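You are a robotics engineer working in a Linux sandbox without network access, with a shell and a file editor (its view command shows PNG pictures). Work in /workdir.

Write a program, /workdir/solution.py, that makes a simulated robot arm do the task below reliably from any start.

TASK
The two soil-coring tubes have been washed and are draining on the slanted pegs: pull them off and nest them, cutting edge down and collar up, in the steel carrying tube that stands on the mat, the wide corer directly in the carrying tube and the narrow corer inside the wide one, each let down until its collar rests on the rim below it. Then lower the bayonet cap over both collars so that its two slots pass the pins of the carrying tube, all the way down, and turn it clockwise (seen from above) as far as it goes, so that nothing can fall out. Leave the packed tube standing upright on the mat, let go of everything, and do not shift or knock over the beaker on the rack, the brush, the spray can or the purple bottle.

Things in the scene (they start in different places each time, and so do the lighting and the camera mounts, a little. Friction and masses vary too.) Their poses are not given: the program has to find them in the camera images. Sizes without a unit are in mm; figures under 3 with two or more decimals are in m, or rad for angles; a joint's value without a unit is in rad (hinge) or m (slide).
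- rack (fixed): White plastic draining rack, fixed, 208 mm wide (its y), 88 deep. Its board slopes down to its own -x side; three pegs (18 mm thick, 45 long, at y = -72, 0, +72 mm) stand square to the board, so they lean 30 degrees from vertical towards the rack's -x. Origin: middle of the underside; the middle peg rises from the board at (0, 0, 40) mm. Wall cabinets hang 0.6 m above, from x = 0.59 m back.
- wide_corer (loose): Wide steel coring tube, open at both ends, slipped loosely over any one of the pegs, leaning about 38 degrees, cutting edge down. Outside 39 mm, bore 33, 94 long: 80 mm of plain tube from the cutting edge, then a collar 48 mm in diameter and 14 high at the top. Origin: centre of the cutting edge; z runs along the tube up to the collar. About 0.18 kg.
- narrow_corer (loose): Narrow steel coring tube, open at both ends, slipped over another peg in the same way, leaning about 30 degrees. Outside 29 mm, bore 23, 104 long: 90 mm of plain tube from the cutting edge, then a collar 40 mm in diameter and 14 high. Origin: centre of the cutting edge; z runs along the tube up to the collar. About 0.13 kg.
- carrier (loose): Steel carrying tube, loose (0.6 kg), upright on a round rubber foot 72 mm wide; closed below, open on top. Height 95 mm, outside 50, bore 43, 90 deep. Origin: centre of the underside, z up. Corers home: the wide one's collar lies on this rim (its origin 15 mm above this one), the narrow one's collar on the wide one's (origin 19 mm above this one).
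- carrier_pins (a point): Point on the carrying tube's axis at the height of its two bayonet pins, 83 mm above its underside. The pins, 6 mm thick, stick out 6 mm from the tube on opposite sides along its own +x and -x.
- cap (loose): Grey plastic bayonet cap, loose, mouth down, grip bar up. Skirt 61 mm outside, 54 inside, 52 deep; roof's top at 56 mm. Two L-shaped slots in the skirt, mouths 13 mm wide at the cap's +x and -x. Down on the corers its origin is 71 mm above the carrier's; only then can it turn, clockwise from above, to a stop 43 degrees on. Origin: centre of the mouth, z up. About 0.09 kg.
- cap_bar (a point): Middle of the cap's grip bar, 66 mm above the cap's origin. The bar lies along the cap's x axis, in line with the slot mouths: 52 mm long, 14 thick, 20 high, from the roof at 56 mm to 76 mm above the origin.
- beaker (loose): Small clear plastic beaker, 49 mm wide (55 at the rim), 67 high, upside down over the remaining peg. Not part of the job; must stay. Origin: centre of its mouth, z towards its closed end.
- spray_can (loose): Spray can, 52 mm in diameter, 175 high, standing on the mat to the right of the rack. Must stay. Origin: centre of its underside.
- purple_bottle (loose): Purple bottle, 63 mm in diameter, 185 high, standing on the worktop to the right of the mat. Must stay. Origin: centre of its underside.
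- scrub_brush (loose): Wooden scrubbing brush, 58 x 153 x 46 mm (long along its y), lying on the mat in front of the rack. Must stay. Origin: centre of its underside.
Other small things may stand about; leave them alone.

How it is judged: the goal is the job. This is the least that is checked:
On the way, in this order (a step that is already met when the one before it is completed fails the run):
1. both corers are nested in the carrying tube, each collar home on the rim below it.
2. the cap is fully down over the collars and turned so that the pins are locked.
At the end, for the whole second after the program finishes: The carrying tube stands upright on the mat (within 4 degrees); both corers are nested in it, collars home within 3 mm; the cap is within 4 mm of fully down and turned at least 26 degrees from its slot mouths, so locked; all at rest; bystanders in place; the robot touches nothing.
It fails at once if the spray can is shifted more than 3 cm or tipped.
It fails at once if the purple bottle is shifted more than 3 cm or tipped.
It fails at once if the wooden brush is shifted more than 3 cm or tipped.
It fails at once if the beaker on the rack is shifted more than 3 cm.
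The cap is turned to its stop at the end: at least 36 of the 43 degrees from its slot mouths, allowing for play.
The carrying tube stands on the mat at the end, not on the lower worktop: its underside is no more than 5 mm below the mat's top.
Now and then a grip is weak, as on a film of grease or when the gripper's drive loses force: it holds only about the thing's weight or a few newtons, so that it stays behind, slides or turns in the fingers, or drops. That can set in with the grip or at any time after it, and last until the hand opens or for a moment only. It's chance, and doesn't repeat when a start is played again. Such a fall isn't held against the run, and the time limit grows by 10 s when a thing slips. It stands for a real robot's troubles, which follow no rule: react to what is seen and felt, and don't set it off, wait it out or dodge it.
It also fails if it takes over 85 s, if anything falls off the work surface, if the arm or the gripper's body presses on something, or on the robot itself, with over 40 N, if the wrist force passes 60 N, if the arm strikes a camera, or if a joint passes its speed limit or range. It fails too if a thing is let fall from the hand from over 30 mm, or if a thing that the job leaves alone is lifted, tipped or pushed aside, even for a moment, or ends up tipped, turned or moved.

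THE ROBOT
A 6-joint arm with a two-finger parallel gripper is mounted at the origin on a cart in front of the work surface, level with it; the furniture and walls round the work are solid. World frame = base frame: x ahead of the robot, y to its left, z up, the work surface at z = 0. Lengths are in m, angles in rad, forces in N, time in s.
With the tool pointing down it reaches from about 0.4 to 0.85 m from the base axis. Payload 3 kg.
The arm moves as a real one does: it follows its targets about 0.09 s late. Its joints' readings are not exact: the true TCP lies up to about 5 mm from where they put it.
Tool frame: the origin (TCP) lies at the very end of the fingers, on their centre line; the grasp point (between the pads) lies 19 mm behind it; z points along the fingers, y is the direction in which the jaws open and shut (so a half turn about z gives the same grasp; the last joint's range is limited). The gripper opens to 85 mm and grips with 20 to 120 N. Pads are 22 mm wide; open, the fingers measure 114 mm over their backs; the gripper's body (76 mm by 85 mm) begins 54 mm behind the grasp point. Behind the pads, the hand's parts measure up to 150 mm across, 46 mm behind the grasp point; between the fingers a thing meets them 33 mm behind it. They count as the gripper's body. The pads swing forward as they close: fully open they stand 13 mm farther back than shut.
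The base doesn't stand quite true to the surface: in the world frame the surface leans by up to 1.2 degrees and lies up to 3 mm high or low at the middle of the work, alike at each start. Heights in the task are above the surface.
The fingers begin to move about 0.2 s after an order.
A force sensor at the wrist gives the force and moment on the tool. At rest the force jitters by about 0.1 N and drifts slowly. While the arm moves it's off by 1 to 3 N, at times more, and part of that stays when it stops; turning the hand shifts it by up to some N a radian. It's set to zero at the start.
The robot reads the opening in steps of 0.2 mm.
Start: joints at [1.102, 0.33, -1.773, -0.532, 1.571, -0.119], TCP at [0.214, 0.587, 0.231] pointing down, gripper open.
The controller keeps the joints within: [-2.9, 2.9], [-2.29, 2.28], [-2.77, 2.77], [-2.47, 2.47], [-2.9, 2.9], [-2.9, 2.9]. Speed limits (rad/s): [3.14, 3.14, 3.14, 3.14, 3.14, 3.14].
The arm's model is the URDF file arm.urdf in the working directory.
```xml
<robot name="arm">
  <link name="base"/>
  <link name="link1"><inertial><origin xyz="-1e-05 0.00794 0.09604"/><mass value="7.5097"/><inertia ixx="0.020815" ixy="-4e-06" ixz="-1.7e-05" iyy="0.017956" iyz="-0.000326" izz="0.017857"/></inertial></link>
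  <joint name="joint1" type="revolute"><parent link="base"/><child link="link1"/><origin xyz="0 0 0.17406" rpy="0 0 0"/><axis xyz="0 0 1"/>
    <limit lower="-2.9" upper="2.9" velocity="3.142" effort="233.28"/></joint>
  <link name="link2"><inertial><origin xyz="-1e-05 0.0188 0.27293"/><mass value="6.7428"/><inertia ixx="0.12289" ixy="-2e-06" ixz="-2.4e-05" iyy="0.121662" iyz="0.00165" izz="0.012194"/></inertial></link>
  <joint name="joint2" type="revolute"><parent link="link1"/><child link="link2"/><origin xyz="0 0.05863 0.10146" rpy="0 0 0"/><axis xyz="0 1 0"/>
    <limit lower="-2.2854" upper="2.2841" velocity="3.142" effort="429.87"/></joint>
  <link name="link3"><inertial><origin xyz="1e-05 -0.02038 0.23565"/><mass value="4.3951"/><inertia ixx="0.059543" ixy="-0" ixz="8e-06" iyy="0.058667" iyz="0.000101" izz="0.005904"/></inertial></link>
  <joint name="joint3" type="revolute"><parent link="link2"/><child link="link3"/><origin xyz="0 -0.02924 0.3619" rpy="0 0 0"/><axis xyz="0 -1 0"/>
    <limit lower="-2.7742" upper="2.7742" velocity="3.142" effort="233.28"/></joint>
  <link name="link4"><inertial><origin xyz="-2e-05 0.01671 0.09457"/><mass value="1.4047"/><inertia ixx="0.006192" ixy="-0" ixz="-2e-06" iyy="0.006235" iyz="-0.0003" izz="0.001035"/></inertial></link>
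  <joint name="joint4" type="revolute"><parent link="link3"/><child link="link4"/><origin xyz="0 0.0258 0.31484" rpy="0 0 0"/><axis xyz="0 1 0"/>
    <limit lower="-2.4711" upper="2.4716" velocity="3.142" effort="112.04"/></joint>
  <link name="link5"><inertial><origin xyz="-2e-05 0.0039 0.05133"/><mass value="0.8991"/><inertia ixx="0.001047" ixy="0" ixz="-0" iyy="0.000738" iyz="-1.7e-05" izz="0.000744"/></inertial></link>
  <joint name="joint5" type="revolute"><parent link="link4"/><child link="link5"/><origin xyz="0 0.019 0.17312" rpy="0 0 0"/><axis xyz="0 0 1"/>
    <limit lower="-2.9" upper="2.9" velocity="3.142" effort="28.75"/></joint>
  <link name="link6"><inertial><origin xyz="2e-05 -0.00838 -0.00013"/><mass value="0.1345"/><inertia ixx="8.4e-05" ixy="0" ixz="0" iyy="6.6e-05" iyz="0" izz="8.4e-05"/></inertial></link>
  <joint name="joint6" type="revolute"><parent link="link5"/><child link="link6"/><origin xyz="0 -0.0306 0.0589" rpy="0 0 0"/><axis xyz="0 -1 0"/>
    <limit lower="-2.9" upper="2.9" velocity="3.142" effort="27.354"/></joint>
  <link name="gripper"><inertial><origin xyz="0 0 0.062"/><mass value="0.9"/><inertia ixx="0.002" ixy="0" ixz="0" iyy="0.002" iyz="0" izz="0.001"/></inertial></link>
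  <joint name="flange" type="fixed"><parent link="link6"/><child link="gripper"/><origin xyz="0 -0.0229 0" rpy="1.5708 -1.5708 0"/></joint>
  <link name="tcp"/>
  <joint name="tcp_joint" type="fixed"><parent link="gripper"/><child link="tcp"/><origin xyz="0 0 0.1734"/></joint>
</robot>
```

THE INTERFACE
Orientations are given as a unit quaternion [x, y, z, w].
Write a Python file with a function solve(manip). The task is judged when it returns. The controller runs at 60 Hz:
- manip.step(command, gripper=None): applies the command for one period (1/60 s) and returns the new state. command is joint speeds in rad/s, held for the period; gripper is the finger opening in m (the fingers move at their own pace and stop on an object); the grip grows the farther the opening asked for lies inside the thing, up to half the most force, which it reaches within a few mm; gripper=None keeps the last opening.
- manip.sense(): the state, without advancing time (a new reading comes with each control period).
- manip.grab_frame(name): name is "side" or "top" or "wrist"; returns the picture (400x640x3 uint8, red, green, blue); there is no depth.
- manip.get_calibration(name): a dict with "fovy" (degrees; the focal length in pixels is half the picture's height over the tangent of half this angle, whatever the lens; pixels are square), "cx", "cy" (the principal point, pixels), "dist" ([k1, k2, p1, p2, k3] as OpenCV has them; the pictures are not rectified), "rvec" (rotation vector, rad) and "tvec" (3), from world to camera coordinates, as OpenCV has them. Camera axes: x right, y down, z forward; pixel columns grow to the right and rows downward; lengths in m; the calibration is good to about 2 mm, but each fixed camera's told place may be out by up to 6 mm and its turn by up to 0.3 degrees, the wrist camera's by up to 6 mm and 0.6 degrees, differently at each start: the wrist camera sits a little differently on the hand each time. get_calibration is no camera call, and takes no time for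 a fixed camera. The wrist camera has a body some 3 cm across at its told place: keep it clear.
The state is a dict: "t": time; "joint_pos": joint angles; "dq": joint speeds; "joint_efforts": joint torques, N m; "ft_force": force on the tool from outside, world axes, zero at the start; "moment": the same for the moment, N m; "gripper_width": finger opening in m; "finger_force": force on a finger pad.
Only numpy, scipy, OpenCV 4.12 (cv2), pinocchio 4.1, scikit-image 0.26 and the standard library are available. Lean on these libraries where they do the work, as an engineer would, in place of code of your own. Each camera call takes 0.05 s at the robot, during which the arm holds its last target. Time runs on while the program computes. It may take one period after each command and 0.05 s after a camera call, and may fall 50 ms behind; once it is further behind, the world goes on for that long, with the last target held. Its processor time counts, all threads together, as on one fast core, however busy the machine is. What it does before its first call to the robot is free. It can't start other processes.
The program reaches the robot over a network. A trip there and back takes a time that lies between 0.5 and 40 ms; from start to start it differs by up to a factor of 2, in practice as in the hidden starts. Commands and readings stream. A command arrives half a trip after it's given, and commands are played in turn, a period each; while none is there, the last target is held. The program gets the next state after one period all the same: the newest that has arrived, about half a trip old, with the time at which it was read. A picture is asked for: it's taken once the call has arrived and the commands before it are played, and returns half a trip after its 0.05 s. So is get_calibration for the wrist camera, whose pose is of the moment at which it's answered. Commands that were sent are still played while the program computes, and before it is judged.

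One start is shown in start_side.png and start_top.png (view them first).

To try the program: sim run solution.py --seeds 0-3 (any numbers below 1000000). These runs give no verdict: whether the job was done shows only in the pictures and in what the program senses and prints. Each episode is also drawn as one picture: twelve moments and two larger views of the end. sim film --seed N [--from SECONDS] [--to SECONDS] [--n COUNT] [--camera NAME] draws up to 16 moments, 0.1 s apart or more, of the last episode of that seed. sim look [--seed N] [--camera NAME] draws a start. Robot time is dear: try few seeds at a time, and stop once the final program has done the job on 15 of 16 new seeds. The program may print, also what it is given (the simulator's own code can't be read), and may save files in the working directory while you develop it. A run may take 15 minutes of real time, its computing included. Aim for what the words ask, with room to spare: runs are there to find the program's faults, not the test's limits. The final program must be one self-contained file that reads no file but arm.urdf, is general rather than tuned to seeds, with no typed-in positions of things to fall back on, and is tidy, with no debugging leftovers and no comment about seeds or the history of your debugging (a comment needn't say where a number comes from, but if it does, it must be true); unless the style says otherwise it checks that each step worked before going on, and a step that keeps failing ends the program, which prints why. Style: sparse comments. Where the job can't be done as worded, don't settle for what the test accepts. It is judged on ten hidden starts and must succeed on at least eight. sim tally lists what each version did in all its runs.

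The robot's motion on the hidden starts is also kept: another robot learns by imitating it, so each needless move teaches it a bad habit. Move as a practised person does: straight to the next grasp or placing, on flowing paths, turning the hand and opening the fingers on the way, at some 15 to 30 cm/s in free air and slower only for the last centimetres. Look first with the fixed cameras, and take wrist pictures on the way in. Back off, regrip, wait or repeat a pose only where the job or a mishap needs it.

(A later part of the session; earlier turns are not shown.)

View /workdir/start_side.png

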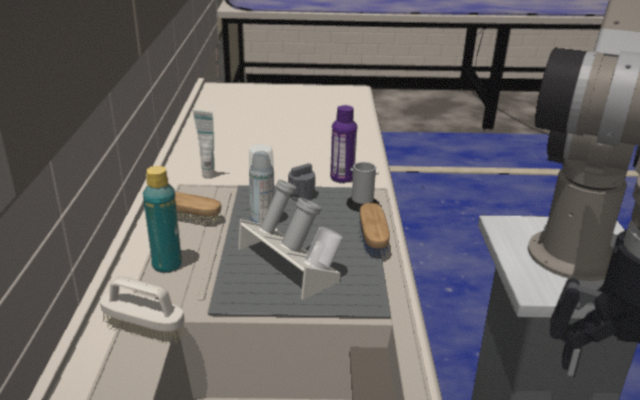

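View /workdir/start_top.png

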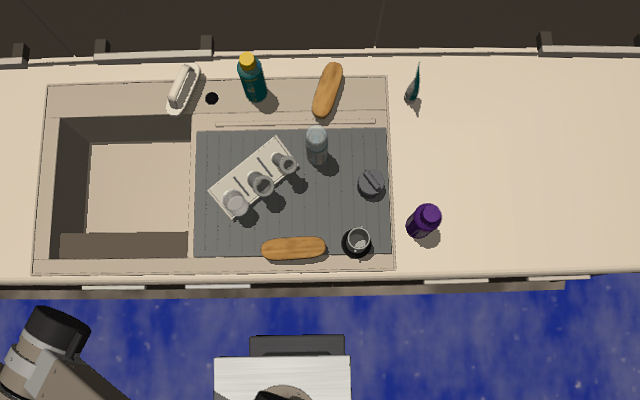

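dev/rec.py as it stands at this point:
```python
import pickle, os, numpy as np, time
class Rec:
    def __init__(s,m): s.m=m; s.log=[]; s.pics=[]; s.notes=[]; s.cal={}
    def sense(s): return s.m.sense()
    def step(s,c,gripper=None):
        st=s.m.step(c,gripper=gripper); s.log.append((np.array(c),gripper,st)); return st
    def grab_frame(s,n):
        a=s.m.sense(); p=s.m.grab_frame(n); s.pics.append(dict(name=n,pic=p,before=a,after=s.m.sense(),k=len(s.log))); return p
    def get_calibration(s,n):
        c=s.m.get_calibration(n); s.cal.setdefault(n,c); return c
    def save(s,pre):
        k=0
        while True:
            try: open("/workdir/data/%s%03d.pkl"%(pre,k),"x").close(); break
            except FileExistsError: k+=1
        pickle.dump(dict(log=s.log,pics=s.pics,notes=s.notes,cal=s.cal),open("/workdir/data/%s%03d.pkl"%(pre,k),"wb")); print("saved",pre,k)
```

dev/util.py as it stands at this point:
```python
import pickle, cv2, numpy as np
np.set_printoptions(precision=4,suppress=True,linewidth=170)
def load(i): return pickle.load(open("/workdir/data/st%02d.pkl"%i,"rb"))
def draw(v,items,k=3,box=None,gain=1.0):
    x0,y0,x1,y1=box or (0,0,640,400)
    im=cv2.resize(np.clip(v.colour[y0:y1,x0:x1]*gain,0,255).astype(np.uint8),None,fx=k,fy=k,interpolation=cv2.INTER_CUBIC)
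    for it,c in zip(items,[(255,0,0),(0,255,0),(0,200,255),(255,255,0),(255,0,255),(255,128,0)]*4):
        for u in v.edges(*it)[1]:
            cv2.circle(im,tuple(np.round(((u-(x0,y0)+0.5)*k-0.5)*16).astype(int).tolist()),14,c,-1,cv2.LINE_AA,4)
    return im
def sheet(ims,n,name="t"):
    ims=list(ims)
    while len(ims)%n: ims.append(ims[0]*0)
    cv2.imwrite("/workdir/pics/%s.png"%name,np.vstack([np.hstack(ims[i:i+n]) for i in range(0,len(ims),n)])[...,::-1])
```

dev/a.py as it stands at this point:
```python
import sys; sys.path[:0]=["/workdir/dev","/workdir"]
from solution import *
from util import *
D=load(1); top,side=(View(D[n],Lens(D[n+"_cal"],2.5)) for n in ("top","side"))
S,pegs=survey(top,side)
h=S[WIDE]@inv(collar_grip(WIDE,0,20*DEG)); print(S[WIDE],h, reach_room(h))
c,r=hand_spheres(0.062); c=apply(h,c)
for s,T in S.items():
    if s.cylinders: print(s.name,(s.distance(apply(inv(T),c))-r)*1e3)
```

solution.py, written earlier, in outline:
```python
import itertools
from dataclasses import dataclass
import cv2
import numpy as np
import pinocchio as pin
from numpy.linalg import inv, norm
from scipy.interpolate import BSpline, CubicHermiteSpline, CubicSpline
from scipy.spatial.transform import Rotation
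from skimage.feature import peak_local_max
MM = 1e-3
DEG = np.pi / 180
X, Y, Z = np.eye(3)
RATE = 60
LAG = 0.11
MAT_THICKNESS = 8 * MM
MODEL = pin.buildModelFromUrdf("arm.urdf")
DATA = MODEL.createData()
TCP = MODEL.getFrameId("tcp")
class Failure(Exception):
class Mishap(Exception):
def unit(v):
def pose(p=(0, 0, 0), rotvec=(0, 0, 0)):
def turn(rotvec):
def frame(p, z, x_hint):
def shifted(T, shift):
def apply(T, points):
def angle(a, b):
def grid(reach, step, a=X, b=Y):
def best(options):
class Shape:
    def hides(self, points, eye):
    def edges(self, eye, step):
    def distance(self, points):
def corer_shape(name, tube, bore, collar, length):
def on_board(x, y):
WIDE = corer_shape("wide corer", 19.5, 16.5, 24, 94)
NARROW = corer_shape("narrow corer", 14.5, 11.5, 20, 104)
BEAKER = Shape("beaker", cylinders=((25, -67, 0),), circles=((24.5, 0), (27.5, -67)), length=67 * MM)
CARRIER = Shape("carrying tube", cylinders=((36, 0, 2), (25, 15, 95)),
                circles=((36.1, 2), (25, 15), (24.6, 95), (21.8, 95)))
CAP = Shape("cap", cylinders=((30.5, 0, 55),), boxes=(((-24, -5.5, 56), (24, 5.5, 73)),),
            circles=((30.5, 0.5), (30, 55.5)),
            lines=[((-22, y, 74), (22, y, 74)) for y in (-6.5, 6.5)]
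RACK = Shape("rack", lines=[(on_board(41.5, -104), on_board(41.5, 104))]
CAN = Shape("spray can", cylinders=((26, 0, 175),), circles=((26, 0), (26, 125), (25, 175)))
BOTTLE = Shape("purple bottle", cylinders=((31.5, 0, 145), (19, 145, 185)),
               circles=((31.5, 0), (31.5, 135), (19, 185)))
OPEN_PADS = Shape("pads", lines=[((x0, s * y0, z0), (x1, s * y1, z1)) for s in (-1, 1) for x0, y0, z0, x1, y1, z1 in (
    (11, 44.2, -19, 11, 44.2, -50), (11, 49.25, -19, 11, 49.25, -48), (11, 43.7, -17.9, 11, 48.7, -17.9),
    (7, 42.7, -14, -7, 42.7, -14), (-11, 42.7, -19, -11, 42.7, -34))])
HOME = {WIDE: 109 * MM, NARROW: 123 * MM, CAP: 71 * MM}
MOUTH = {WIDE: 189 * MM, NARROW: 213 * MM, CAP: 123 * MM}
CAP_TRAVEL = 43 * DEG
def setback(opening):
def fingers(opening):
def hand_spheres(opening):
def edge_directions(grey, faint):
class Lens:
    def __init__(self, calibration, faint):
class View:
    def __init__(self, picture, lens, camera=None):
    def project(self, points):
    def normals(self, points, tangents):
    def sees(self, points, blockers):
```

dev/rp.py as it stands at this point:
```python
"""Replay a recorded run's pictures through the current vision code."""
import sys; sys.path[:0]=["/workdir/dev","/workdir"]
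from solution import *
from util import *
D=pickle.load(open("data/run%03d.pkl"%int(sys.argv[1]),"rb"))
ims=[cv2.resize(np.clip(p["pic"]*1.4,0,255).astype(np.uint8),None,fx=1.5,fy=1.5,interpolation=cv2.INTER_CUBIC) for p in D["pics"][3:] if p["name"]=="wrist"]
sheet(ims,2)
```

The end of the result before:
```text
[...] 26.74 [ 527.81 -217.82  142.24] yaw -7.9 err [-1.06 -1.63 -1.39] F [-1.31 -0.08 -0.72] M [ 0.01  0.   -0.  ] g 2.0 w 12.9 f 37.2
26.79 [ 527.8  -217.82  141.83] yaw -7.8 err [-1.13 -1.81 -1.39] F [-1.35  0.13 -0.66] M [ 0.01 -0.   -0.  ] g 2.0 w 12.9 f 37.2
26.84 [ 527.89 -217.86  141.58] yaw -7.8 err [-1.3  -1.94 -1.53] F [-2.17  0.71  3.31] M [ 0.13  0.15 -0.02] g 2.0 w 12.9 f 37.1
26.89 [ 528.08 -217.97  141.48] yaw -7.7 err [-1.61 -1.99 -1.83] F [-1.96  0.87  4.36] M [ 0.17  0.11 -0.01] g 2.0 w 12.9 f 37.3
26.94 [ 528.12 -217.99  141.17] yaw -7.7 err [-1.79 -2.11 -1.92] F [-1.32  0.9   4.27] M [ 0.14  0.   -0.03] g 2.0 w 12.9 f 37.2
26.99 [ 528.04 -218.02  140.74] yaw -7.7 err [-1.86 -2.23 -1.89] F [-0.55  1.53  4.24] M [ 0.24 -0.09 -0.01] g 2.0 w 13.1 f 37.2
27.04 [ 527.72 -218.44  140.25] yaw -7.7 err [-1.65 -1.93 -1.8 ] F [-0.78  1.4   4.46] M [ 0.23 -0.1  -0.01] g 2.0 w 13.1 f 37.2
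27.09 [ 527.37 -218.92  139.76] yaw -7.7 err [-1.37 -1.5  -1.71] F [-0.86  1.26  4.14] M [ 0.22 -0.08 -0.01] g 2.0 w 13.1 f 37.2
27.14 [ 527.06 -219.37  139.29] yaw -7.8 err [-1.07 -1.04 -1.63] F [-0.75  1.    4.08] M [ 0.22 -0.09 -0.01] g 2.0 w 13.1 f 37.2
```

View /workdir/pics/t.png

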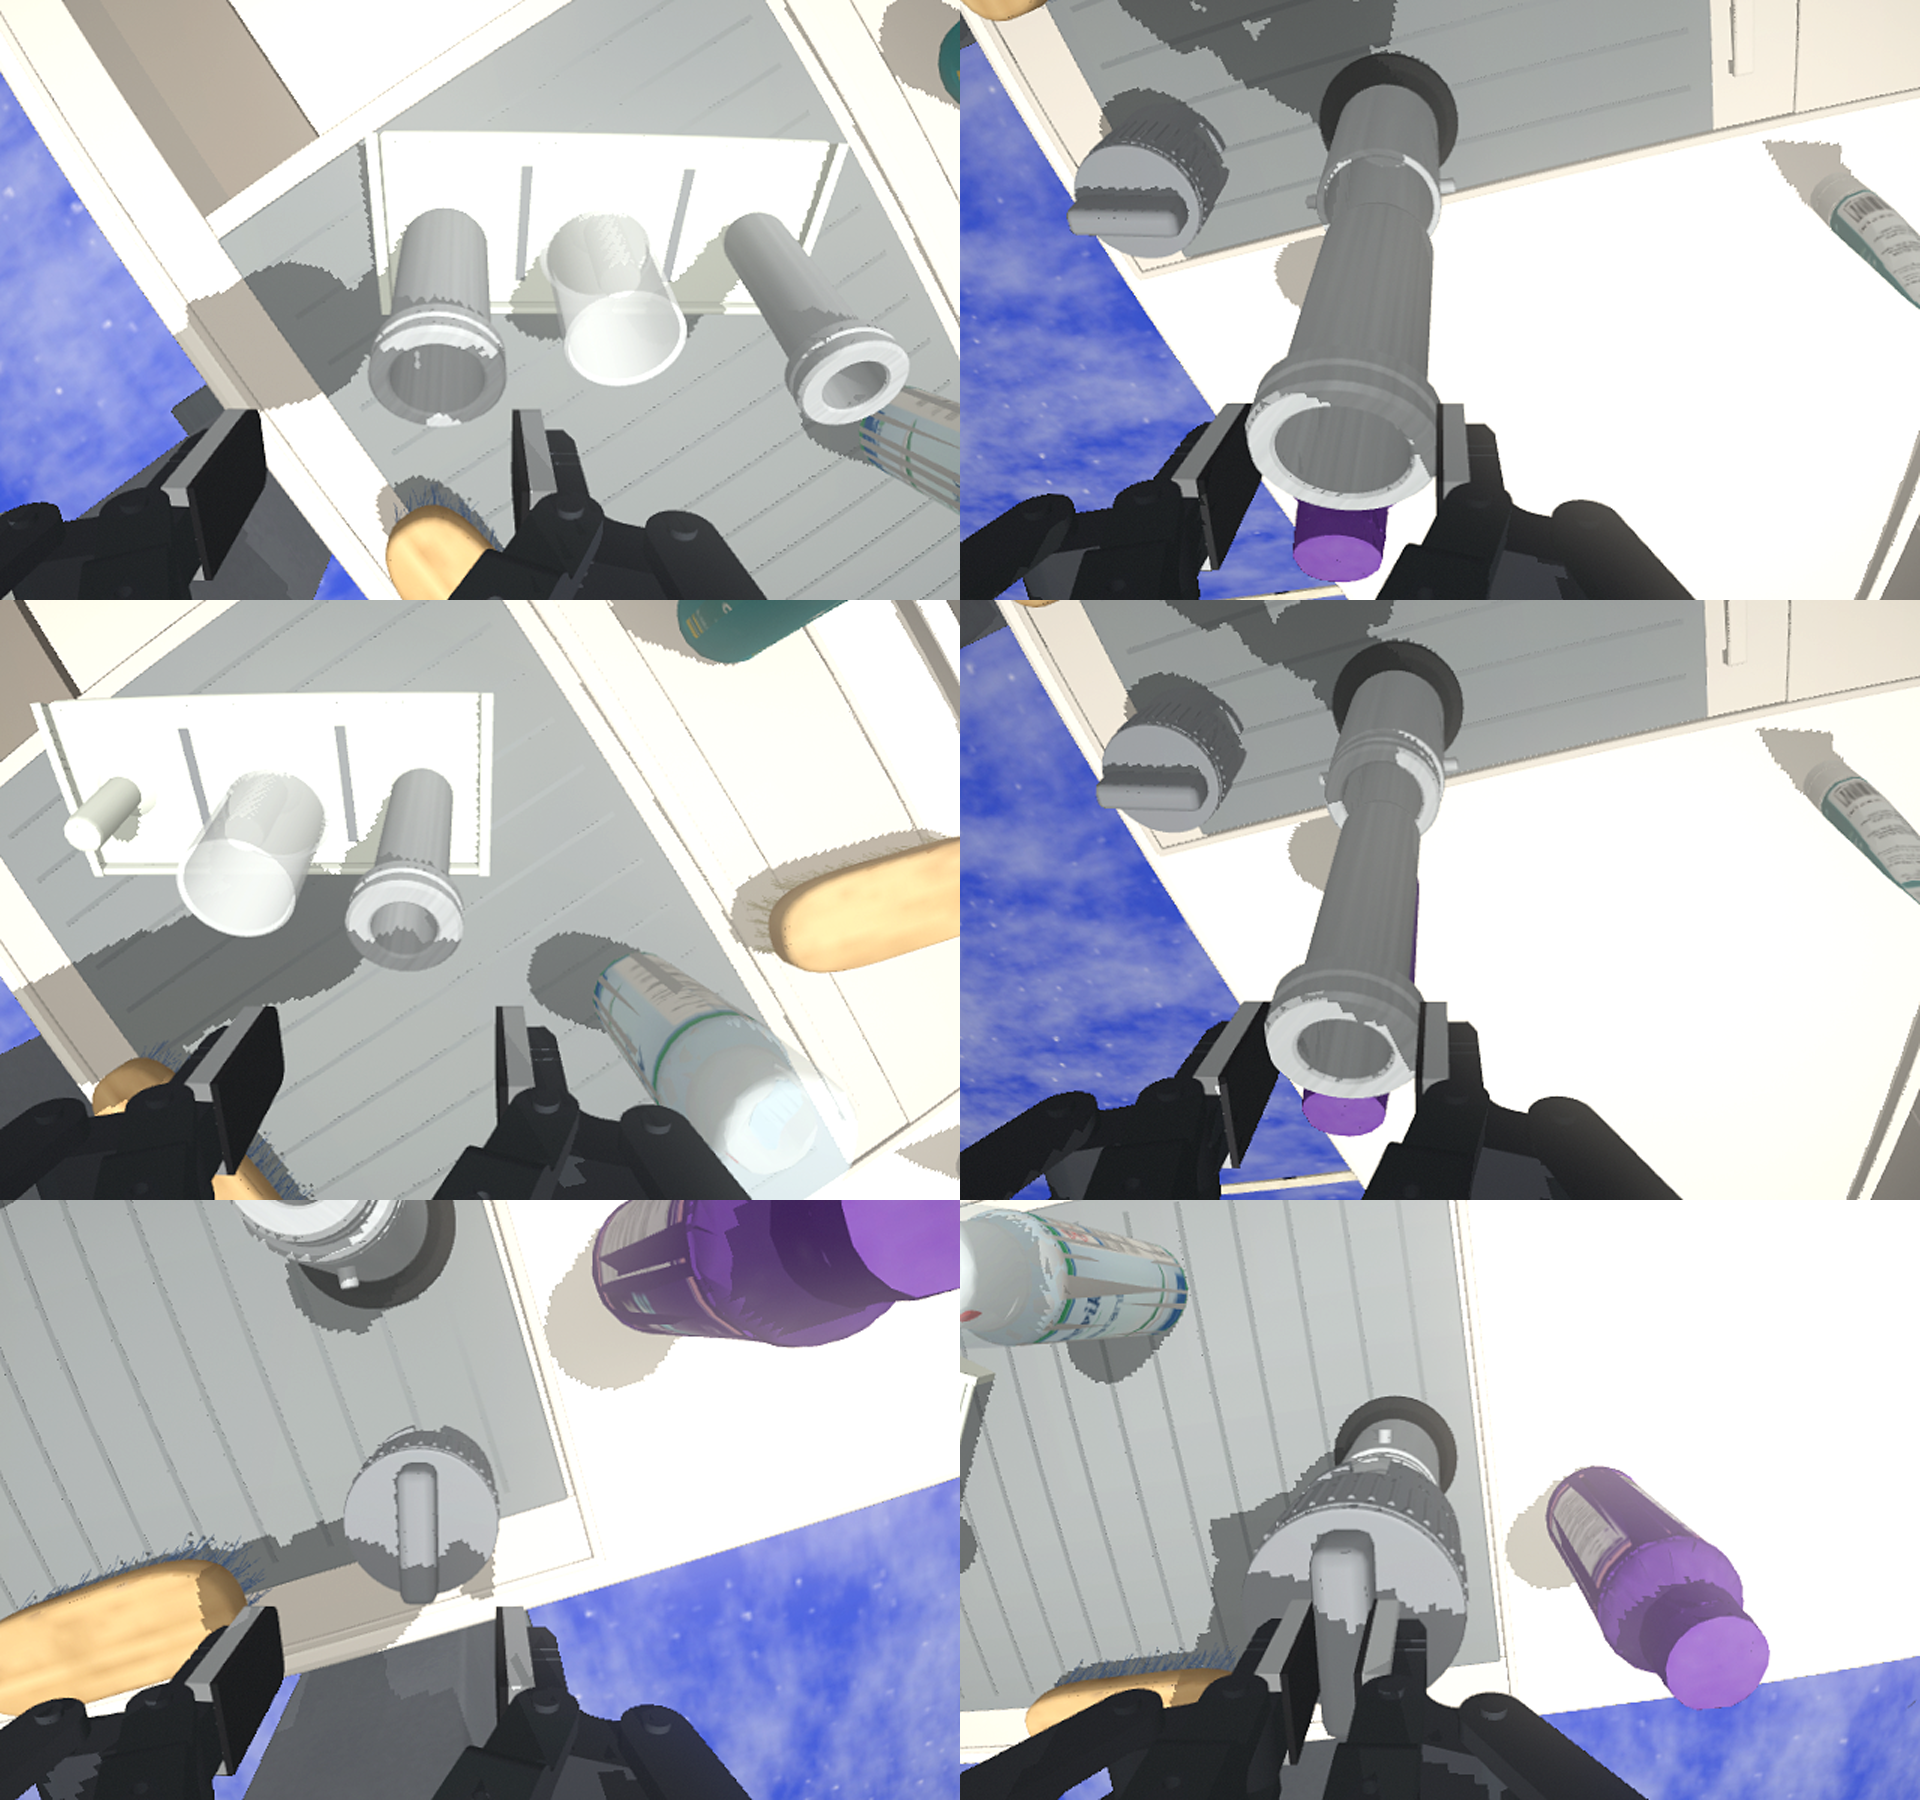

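```bash
cd /workdir; cat > dev/run.py <<'E'
import sys; sys.path[:0]=["/workdir/dev","/workdir"]
import numpy as np; np.set_printoptions(precision=3,suppress=True,linewidth=170)
import solution as S
from rec import Rec
def solve(m):
    m=Rec(m); real=S.locate
    def locate(views,shape,guesses,*a,**k):
        r=real(views,shape,guesses,*a,**k)
        m.notes.append(dict(pic=len(m.pics)-1,camera=views[-1].camera,shape=shape.name,T=r[0],share=r[1],guess=guesses[len(guesses)//2],width=m.sense()["gripper_width"])); return r
    S.locate=locate
    try: S.solve(m)
    finally: m.save("run")
E
cat > dev/a.py <<'E'
import sys; sys.path[:0]=["/workdir/dev","/workdir"]
from solution import *
from util import *
D=pickle.load(open("data/run005.pkl","rb"))
t=np.array([l[2]["t"] for l in D["log"]]); y=np.array([l[2]["joint_pos"] for l in D["log"]]); u=D["pics"][0]["before"]["joint_pos"]+np.cumsum([l[0] for l in D["log"]],0)/60
tau=np.array([l[2]["joint_efforts"] for l in D["log"]])
im=np.full((1500,1800,3),255,np.uint8)
for c,(a,b) in enumerate(((7.8,11),(23.8,27.3))):
  k=(t>a)&(t<b)
  for j in range(6):
    r=u[k,j]; lo,hi=min(r.min(),y[k,j].min()),max(r.max(),y[k,j].max()); 
    for z,col,sc in ((r-r[-1],(255,0,0),15000),(y[k,j]-r[-1],(0,0,255),15000),(tau[k,j]-tau[k,j].mean(),(0,160,0),8 if j<3 else 40)):
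        cv2.polylines(im,[np.c_[c*900+(t[k]-a)*250,125+250*j-np.clip(z*sc,-122,122)].astype(np.int32)],False,col,1,cv2.LINE_AA)
sheet([im],1,"s")
D=pickle.load(open("data/run004.pkl","rb")); L=Lens(D["cal"]["wrist"],1.2); q0=D["pics"][0]["before"]["joint_pos"]
M=camera_mount(View(D["pics"][2]["pic"],L),fk(q0))
p=D["pics"][4]; v=View(p["pic"],L,M); v.blockers=[(fingers(0.047),np.eye(4))]
g=collar_grip(WIDE,0,20*DEG)
T,sh=locate([v],WIDE,[g],grid(4*MM,0.5*MM,X,Z),spread((3,3,3),(3,3,0))); print(pin.log6(inv(g)@T).vector/np.r_[[MM]*3,[DEG]*3],sh)
sheet([draw(v,[(WIDE,T)],5,(170,20,390,370),2),draw(v,[],5,(170,20,390,370),2)],2)
E
python dev/a.py
```

View /workdir/pics/s.png

View /workdir/pics/t.png

```text
[ 1.6688  0.1796 -0.1853 -0.7626  0.4754 -0.    ] 0.6111111111111112
```

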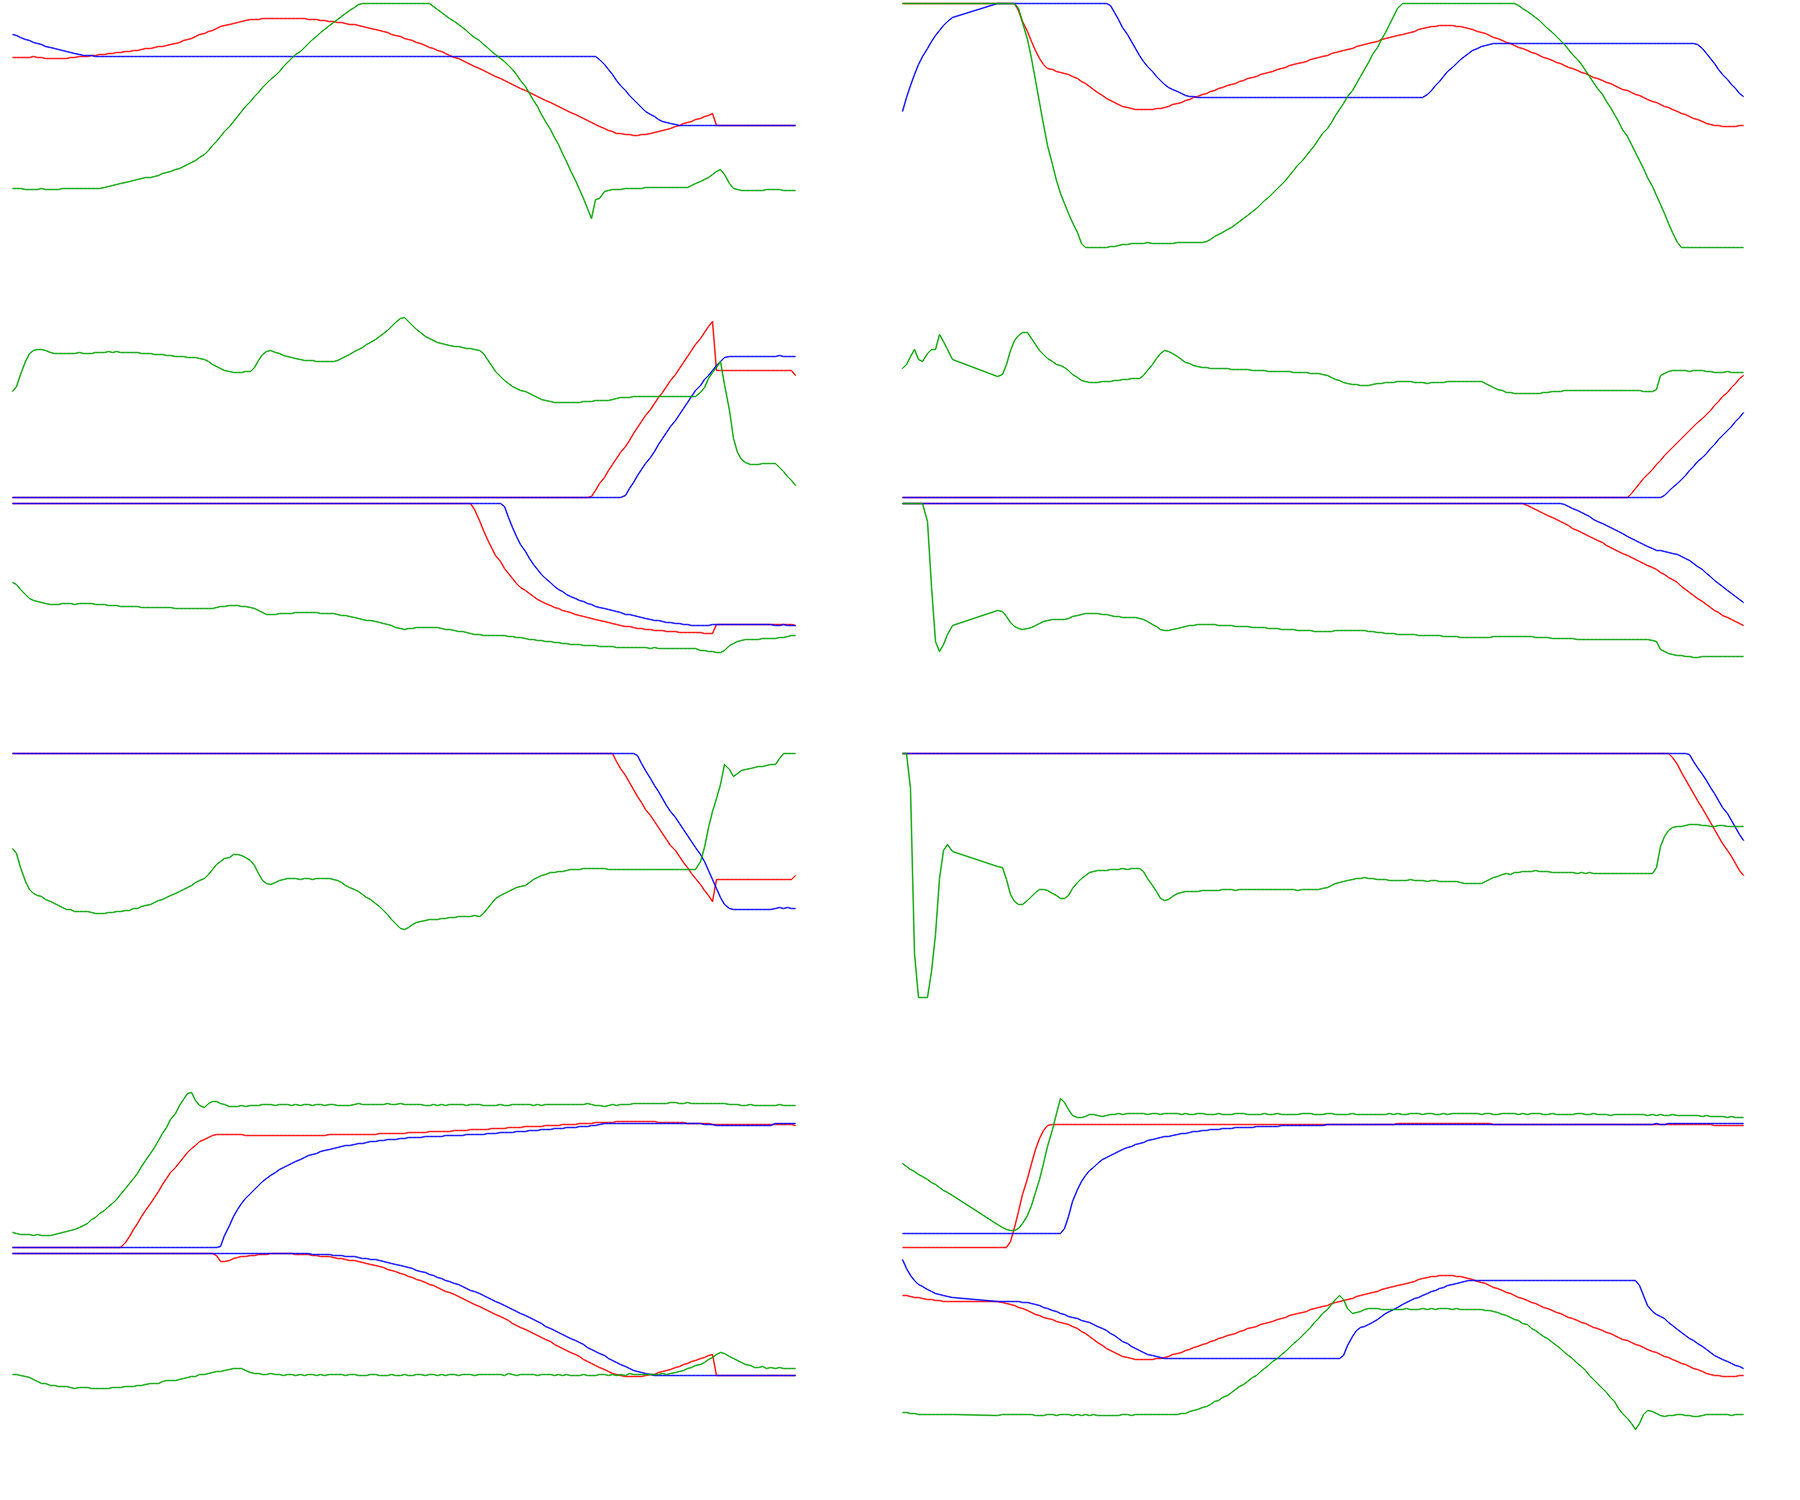

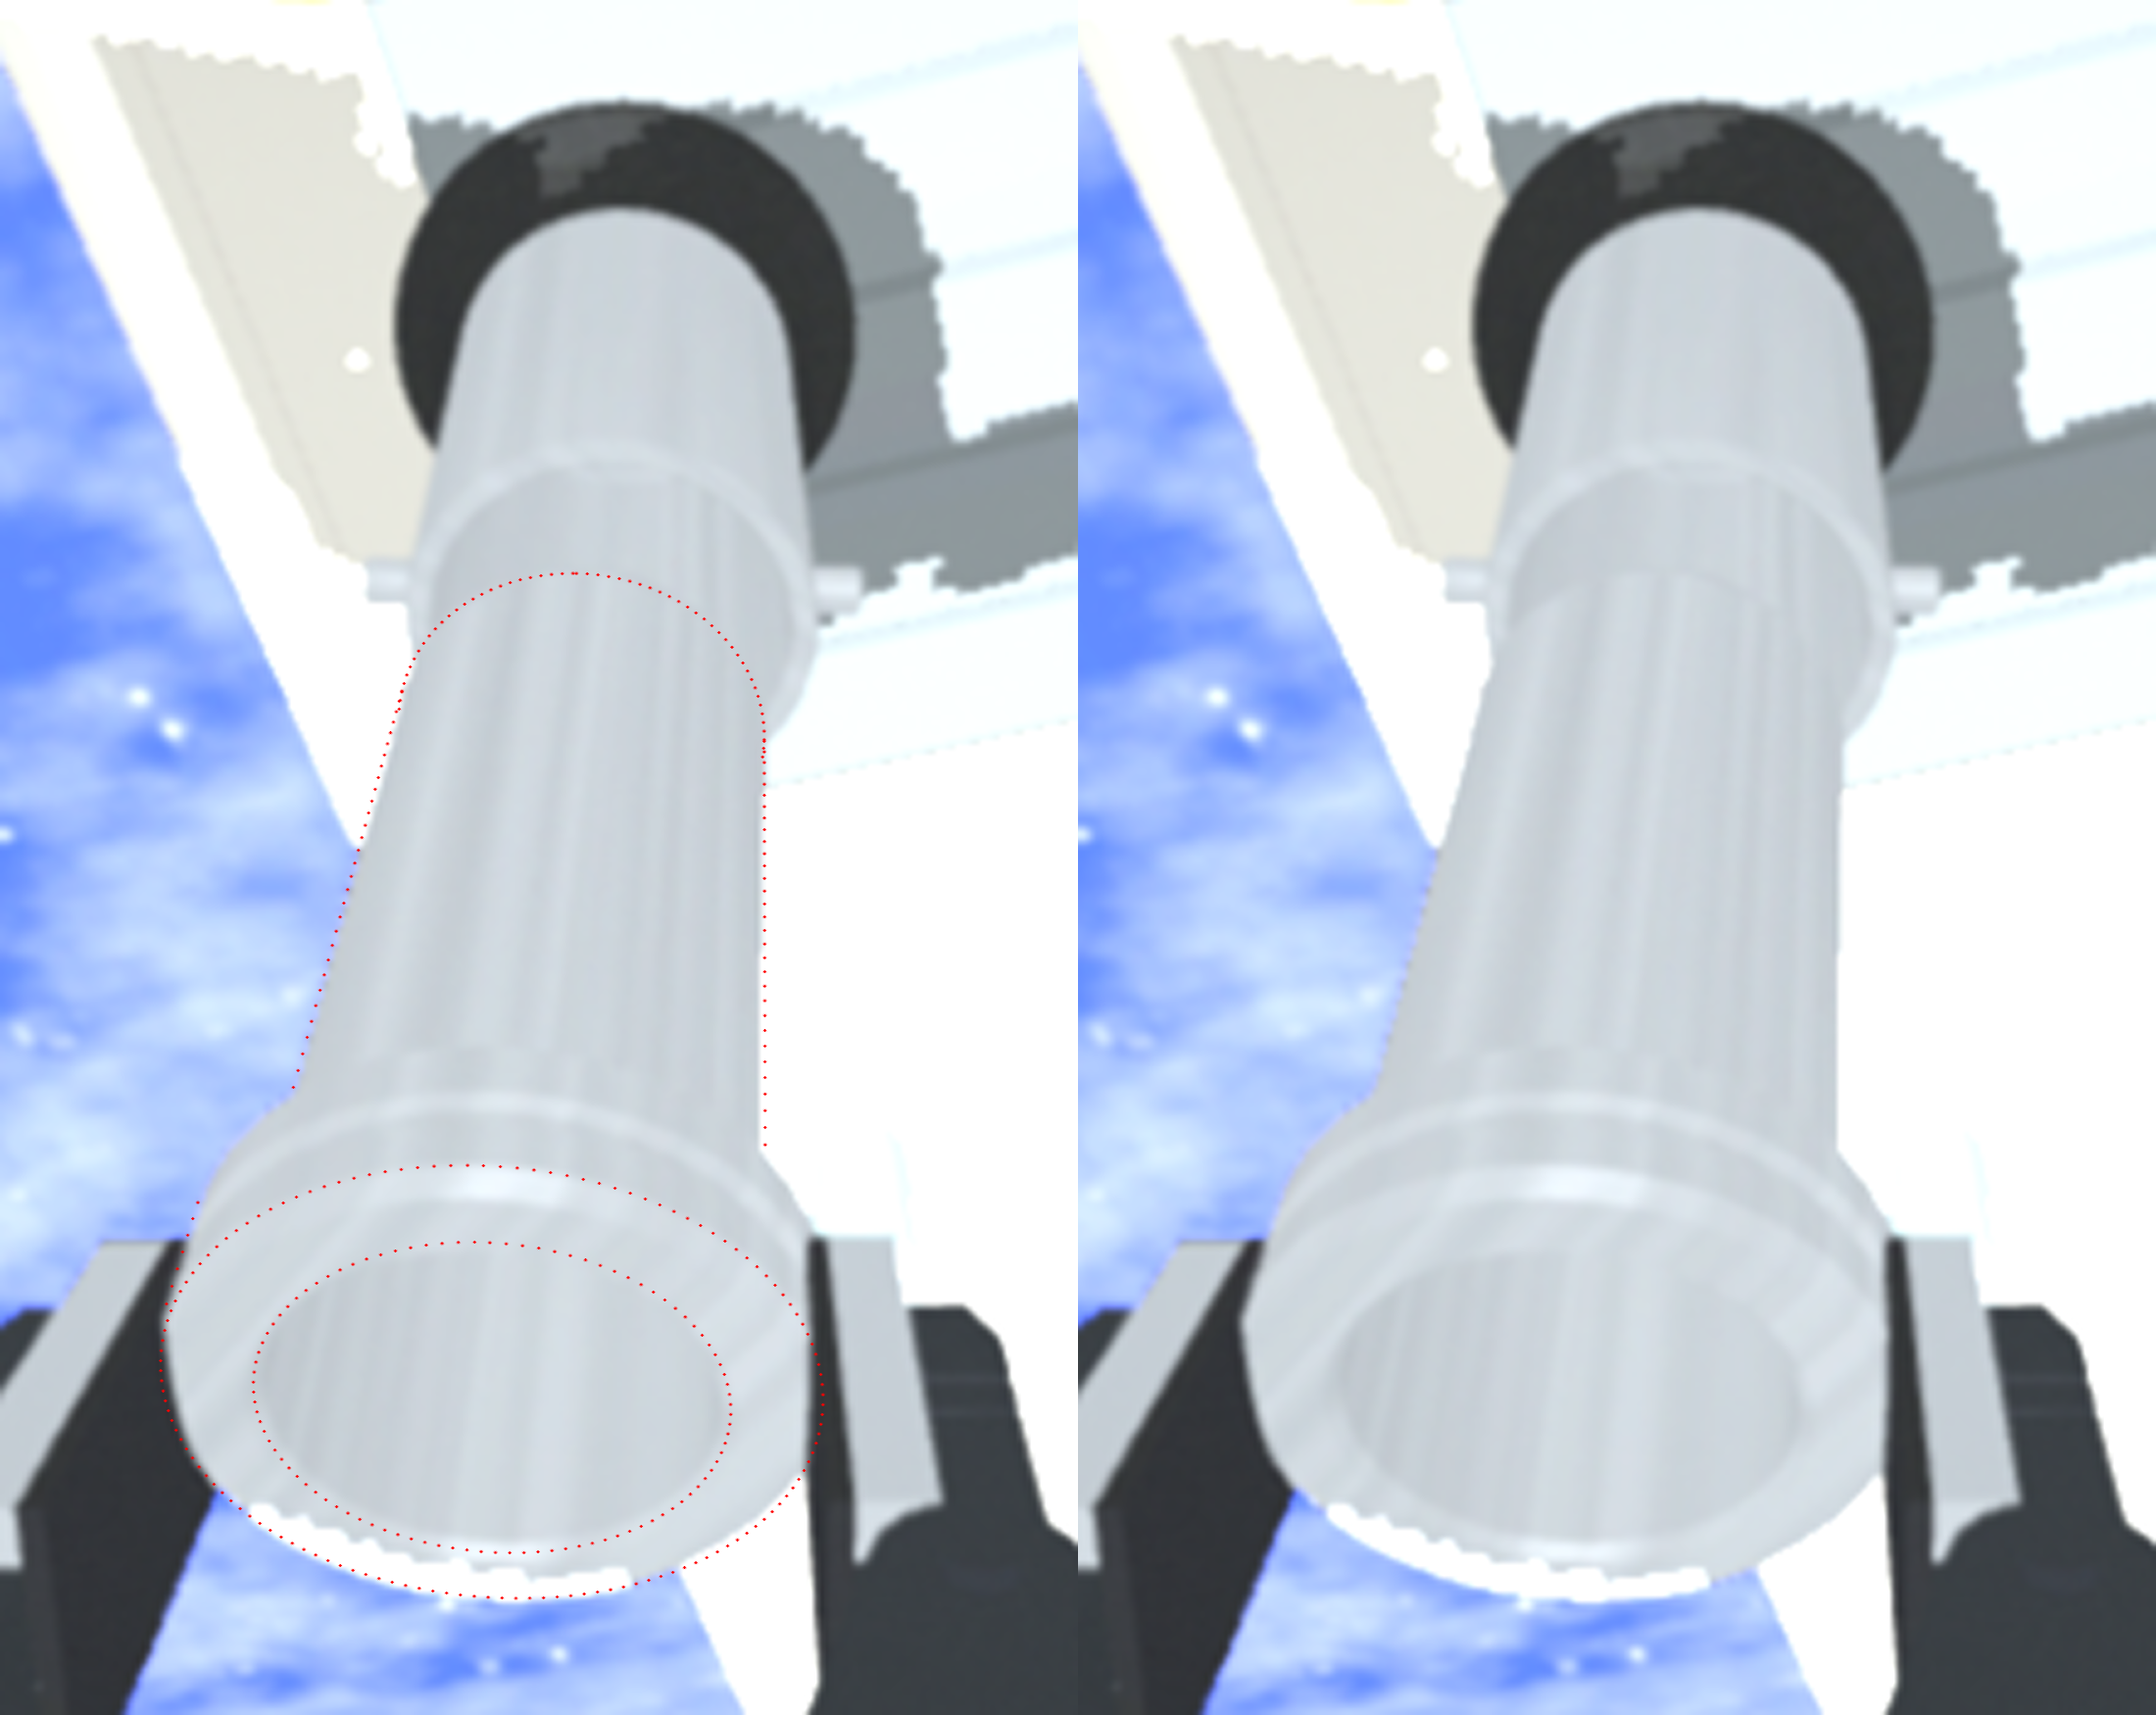

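```bash
cd /workdir; cat > dev/a.py <<'E'
import sys; sys.path[:0]=["/workdir/dev","/workdir"]
from solution import *
from util import *
def mk(tube,bore,collar,L,p):
    c,d,b,re,dt,dc,g1,g2=p
    return Shape("c",cylinders=((tube+dt,b-L,-14),(collar+dc,-12,-c)),circles=((collar+dc,-c),(collar+dc-c,0),(bore+d,0),(bore,-d),(bore+re,-L),(collar+dc,-g1),(collar-1,-g2)),width=collar*2*MM,length=L*MM)
dims={WIDE:(19.5,16.5,24,94),NARROW:(14.5,11.5,20,104)}
obs=[]
for f,pics in ((4,((3,WIDE,0),(4,WIDE,1))),(5,((3,WIDE,0),(4,WIDE,1),(5,NARROW,0),(6,NARROW,1)))):
    D=pickle.load(open("data/run%03d.pkl"%f,"rb")); L=Lens(D["cal"]["wrist"],1.2); q0=D["pics"][0]["before"]["joint_pos"]
    M=camera_mount(View(D["pics"][2]["pic"],L),fk(q0))
    for k,sh,held in pics:
        p=D["pics"][k]; v=View(p["pic"],L,M); v.blockers=[(fingers(p["after"]["gripper_width"]),np.eye(4))]
        g=collar_grip(sh,0,20*DEG); G=[g] if held else [shifted(g,d*MM*Z) for d in (50,55,60,65)]
        T,s=locate([v],sh,G,grid((4 if held else 14)*MM,0.5*MM,X,Y),spread((3,3,3),(3,3,0))); obs.append([v,sh,T,g,held])
p=np.array([2,1.5,8,0.5,0,0,8.5,7]); U=np.r_[[MM]*3,[DEG]*3]
for it in range(6):
    res=[]
    for o in obs:
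        v,sh,T,g,held=o; S=mk(*dims[sh],p); T,s=refine([v],S,T,spread((5,5,5),(3,3,0)),reaches=(3,2,2,2),pixels=2); o[2]=T
        if it in(0,5): print(sh.name,held,pin.log6(inv(g)@T).vector/U,round(s,2))
    # joint step over poses and shape
    rows=[];es=[];ws=[]
    for i,(v,sh,T,g,held) in enumerate(obs):
        S=mk(*dims[sh],p); b,uv,n=v.edges(S,T,2); e,w=v.offsets(uv,n,2)
        sl=np.stack([((v.project(apply(T,b+1e-5*a))-uv)*n).sum(1)/1e-5 for a in (X,Y,Z)],1)
        J=np.zeros((len(b),8+6*len(obs))); J[:,8+6*i:14+6*i]=np.c_[sl,np.cross(b,sl)]*U
        r=norm(b[:,:2],axis=1)/MM; z=b[:,2]/MM; dr=(sl[:,:2]*unit(b[:,:2])).sum(1)*MM; dz=sl[:,2]*MM
        for k in range(8):
            q=p.copy(); q[k]+=1; S2=mk(*dims[sh],q); on=np.zeros(len(b),bool)
            for (r0,z0),(r1,z1) in zip(S.circles,S2.circles):
                m=(abs(r-r0)<1e-4)&(abs(z-z0)<1e-4); on|=m; J[m,k]=dr[m]*(r1-r0)+dz[m]*(z1-z0)
            for c0,c1 in zip(S.cylinders,S2.cylinders):
                m=(abs(r-c0[0])<1e-4)&~on; J[m,k]=dr[m]*(c1[0]-c0[0])
        rows.append(J);es.append(e);ws.append(w/(1+(e/0.6)**2)**2)
    J,e,w=np.vstack(rows),np.concatenate(es),np.concatenate(ws)
    x=np.linalg.solve(J.T*w@J+np.eye(J.shape[1])*0.3,J.T*w@e); p=p+x[:8]; print(p)
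ims=[draw(v,[(mk(*dims[sh],p),T)],3,(190,90,400,370),1.8) for v,sh,T,g,h in obs]
sheet(ims,3)
E
python dev/a.py
```

View /workdir/pics/t.png

```text
wide corer 0 [-25.9373  -4.0184 -58.1369   0.6374   0.235   -0.0045] 0.71
wide corer 1 [ 1.377   0.2699  0.4633 -0.8981 -0.0906  0.0044] 0.55
wide corer 0 [-31.2044  -8.8813 -58.148    1.0255   0.2142  -0.0091] 0.75
wide corer 1 [ 0.2847  0.2092 -0.5767 -0.9663 -0.2961  0.0044] 0.63
narrow corer 0 [-14.8249   2.1738 -65.2771   0.7492   0.1654  -0.006 ] 0.73
narrow corer 1 [ 0.2574  0.122  -0.6539 -0.8616 -0.4166  0.004 ] 0.64
[ 1.7881  1.3655  8.      0.387  -0.0507 -0.0321  8.696   7.    ]
[ 1.626   1.2022  8.      0.4182 -0.047  -0.0148  8.6396  7.    ]
[ 1.5347  1.0912  8.      0.5139 -0.0289  0.0108  8.5667  7.    ]
[ 1.5039  1.0415  8.      0.6173 -0.0105  0.0432  8.5448  7.    ]
[1.4927 1.0234 8.     0.723  0.0006 0.0668 8.5413 7.    ]
wide corer 0 [-26.7755  -3.9716 -59.2976   0.6536   0.1785  -0.0048] 0.83
wide corer 1 [ 0.8718  0.2956 -0.2296 -0.9257 -0.6238  0.0087] 0.68
wide corer 0 [-31.8536  -8.7851 -59.2955   1.0083   0.2756  -0.0086] 0.79
wide corer 1 [ 0.0029  0.3101 -1.1813 -1.0798 -0.5878  0.0065] 0.81
narrow corer 0 [-15.6663   2.4397 -66.6893   0.6969   0.1716  -0.0059] 0.85
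narrow corer 1 [-0.5384  0.3626 -1.6767 -0.9368 -0.5232  0.0045] 0.8
[1.4893 1.0174 8.     0.8183 0.0104 0.0842 8.5424 7.    ]
```

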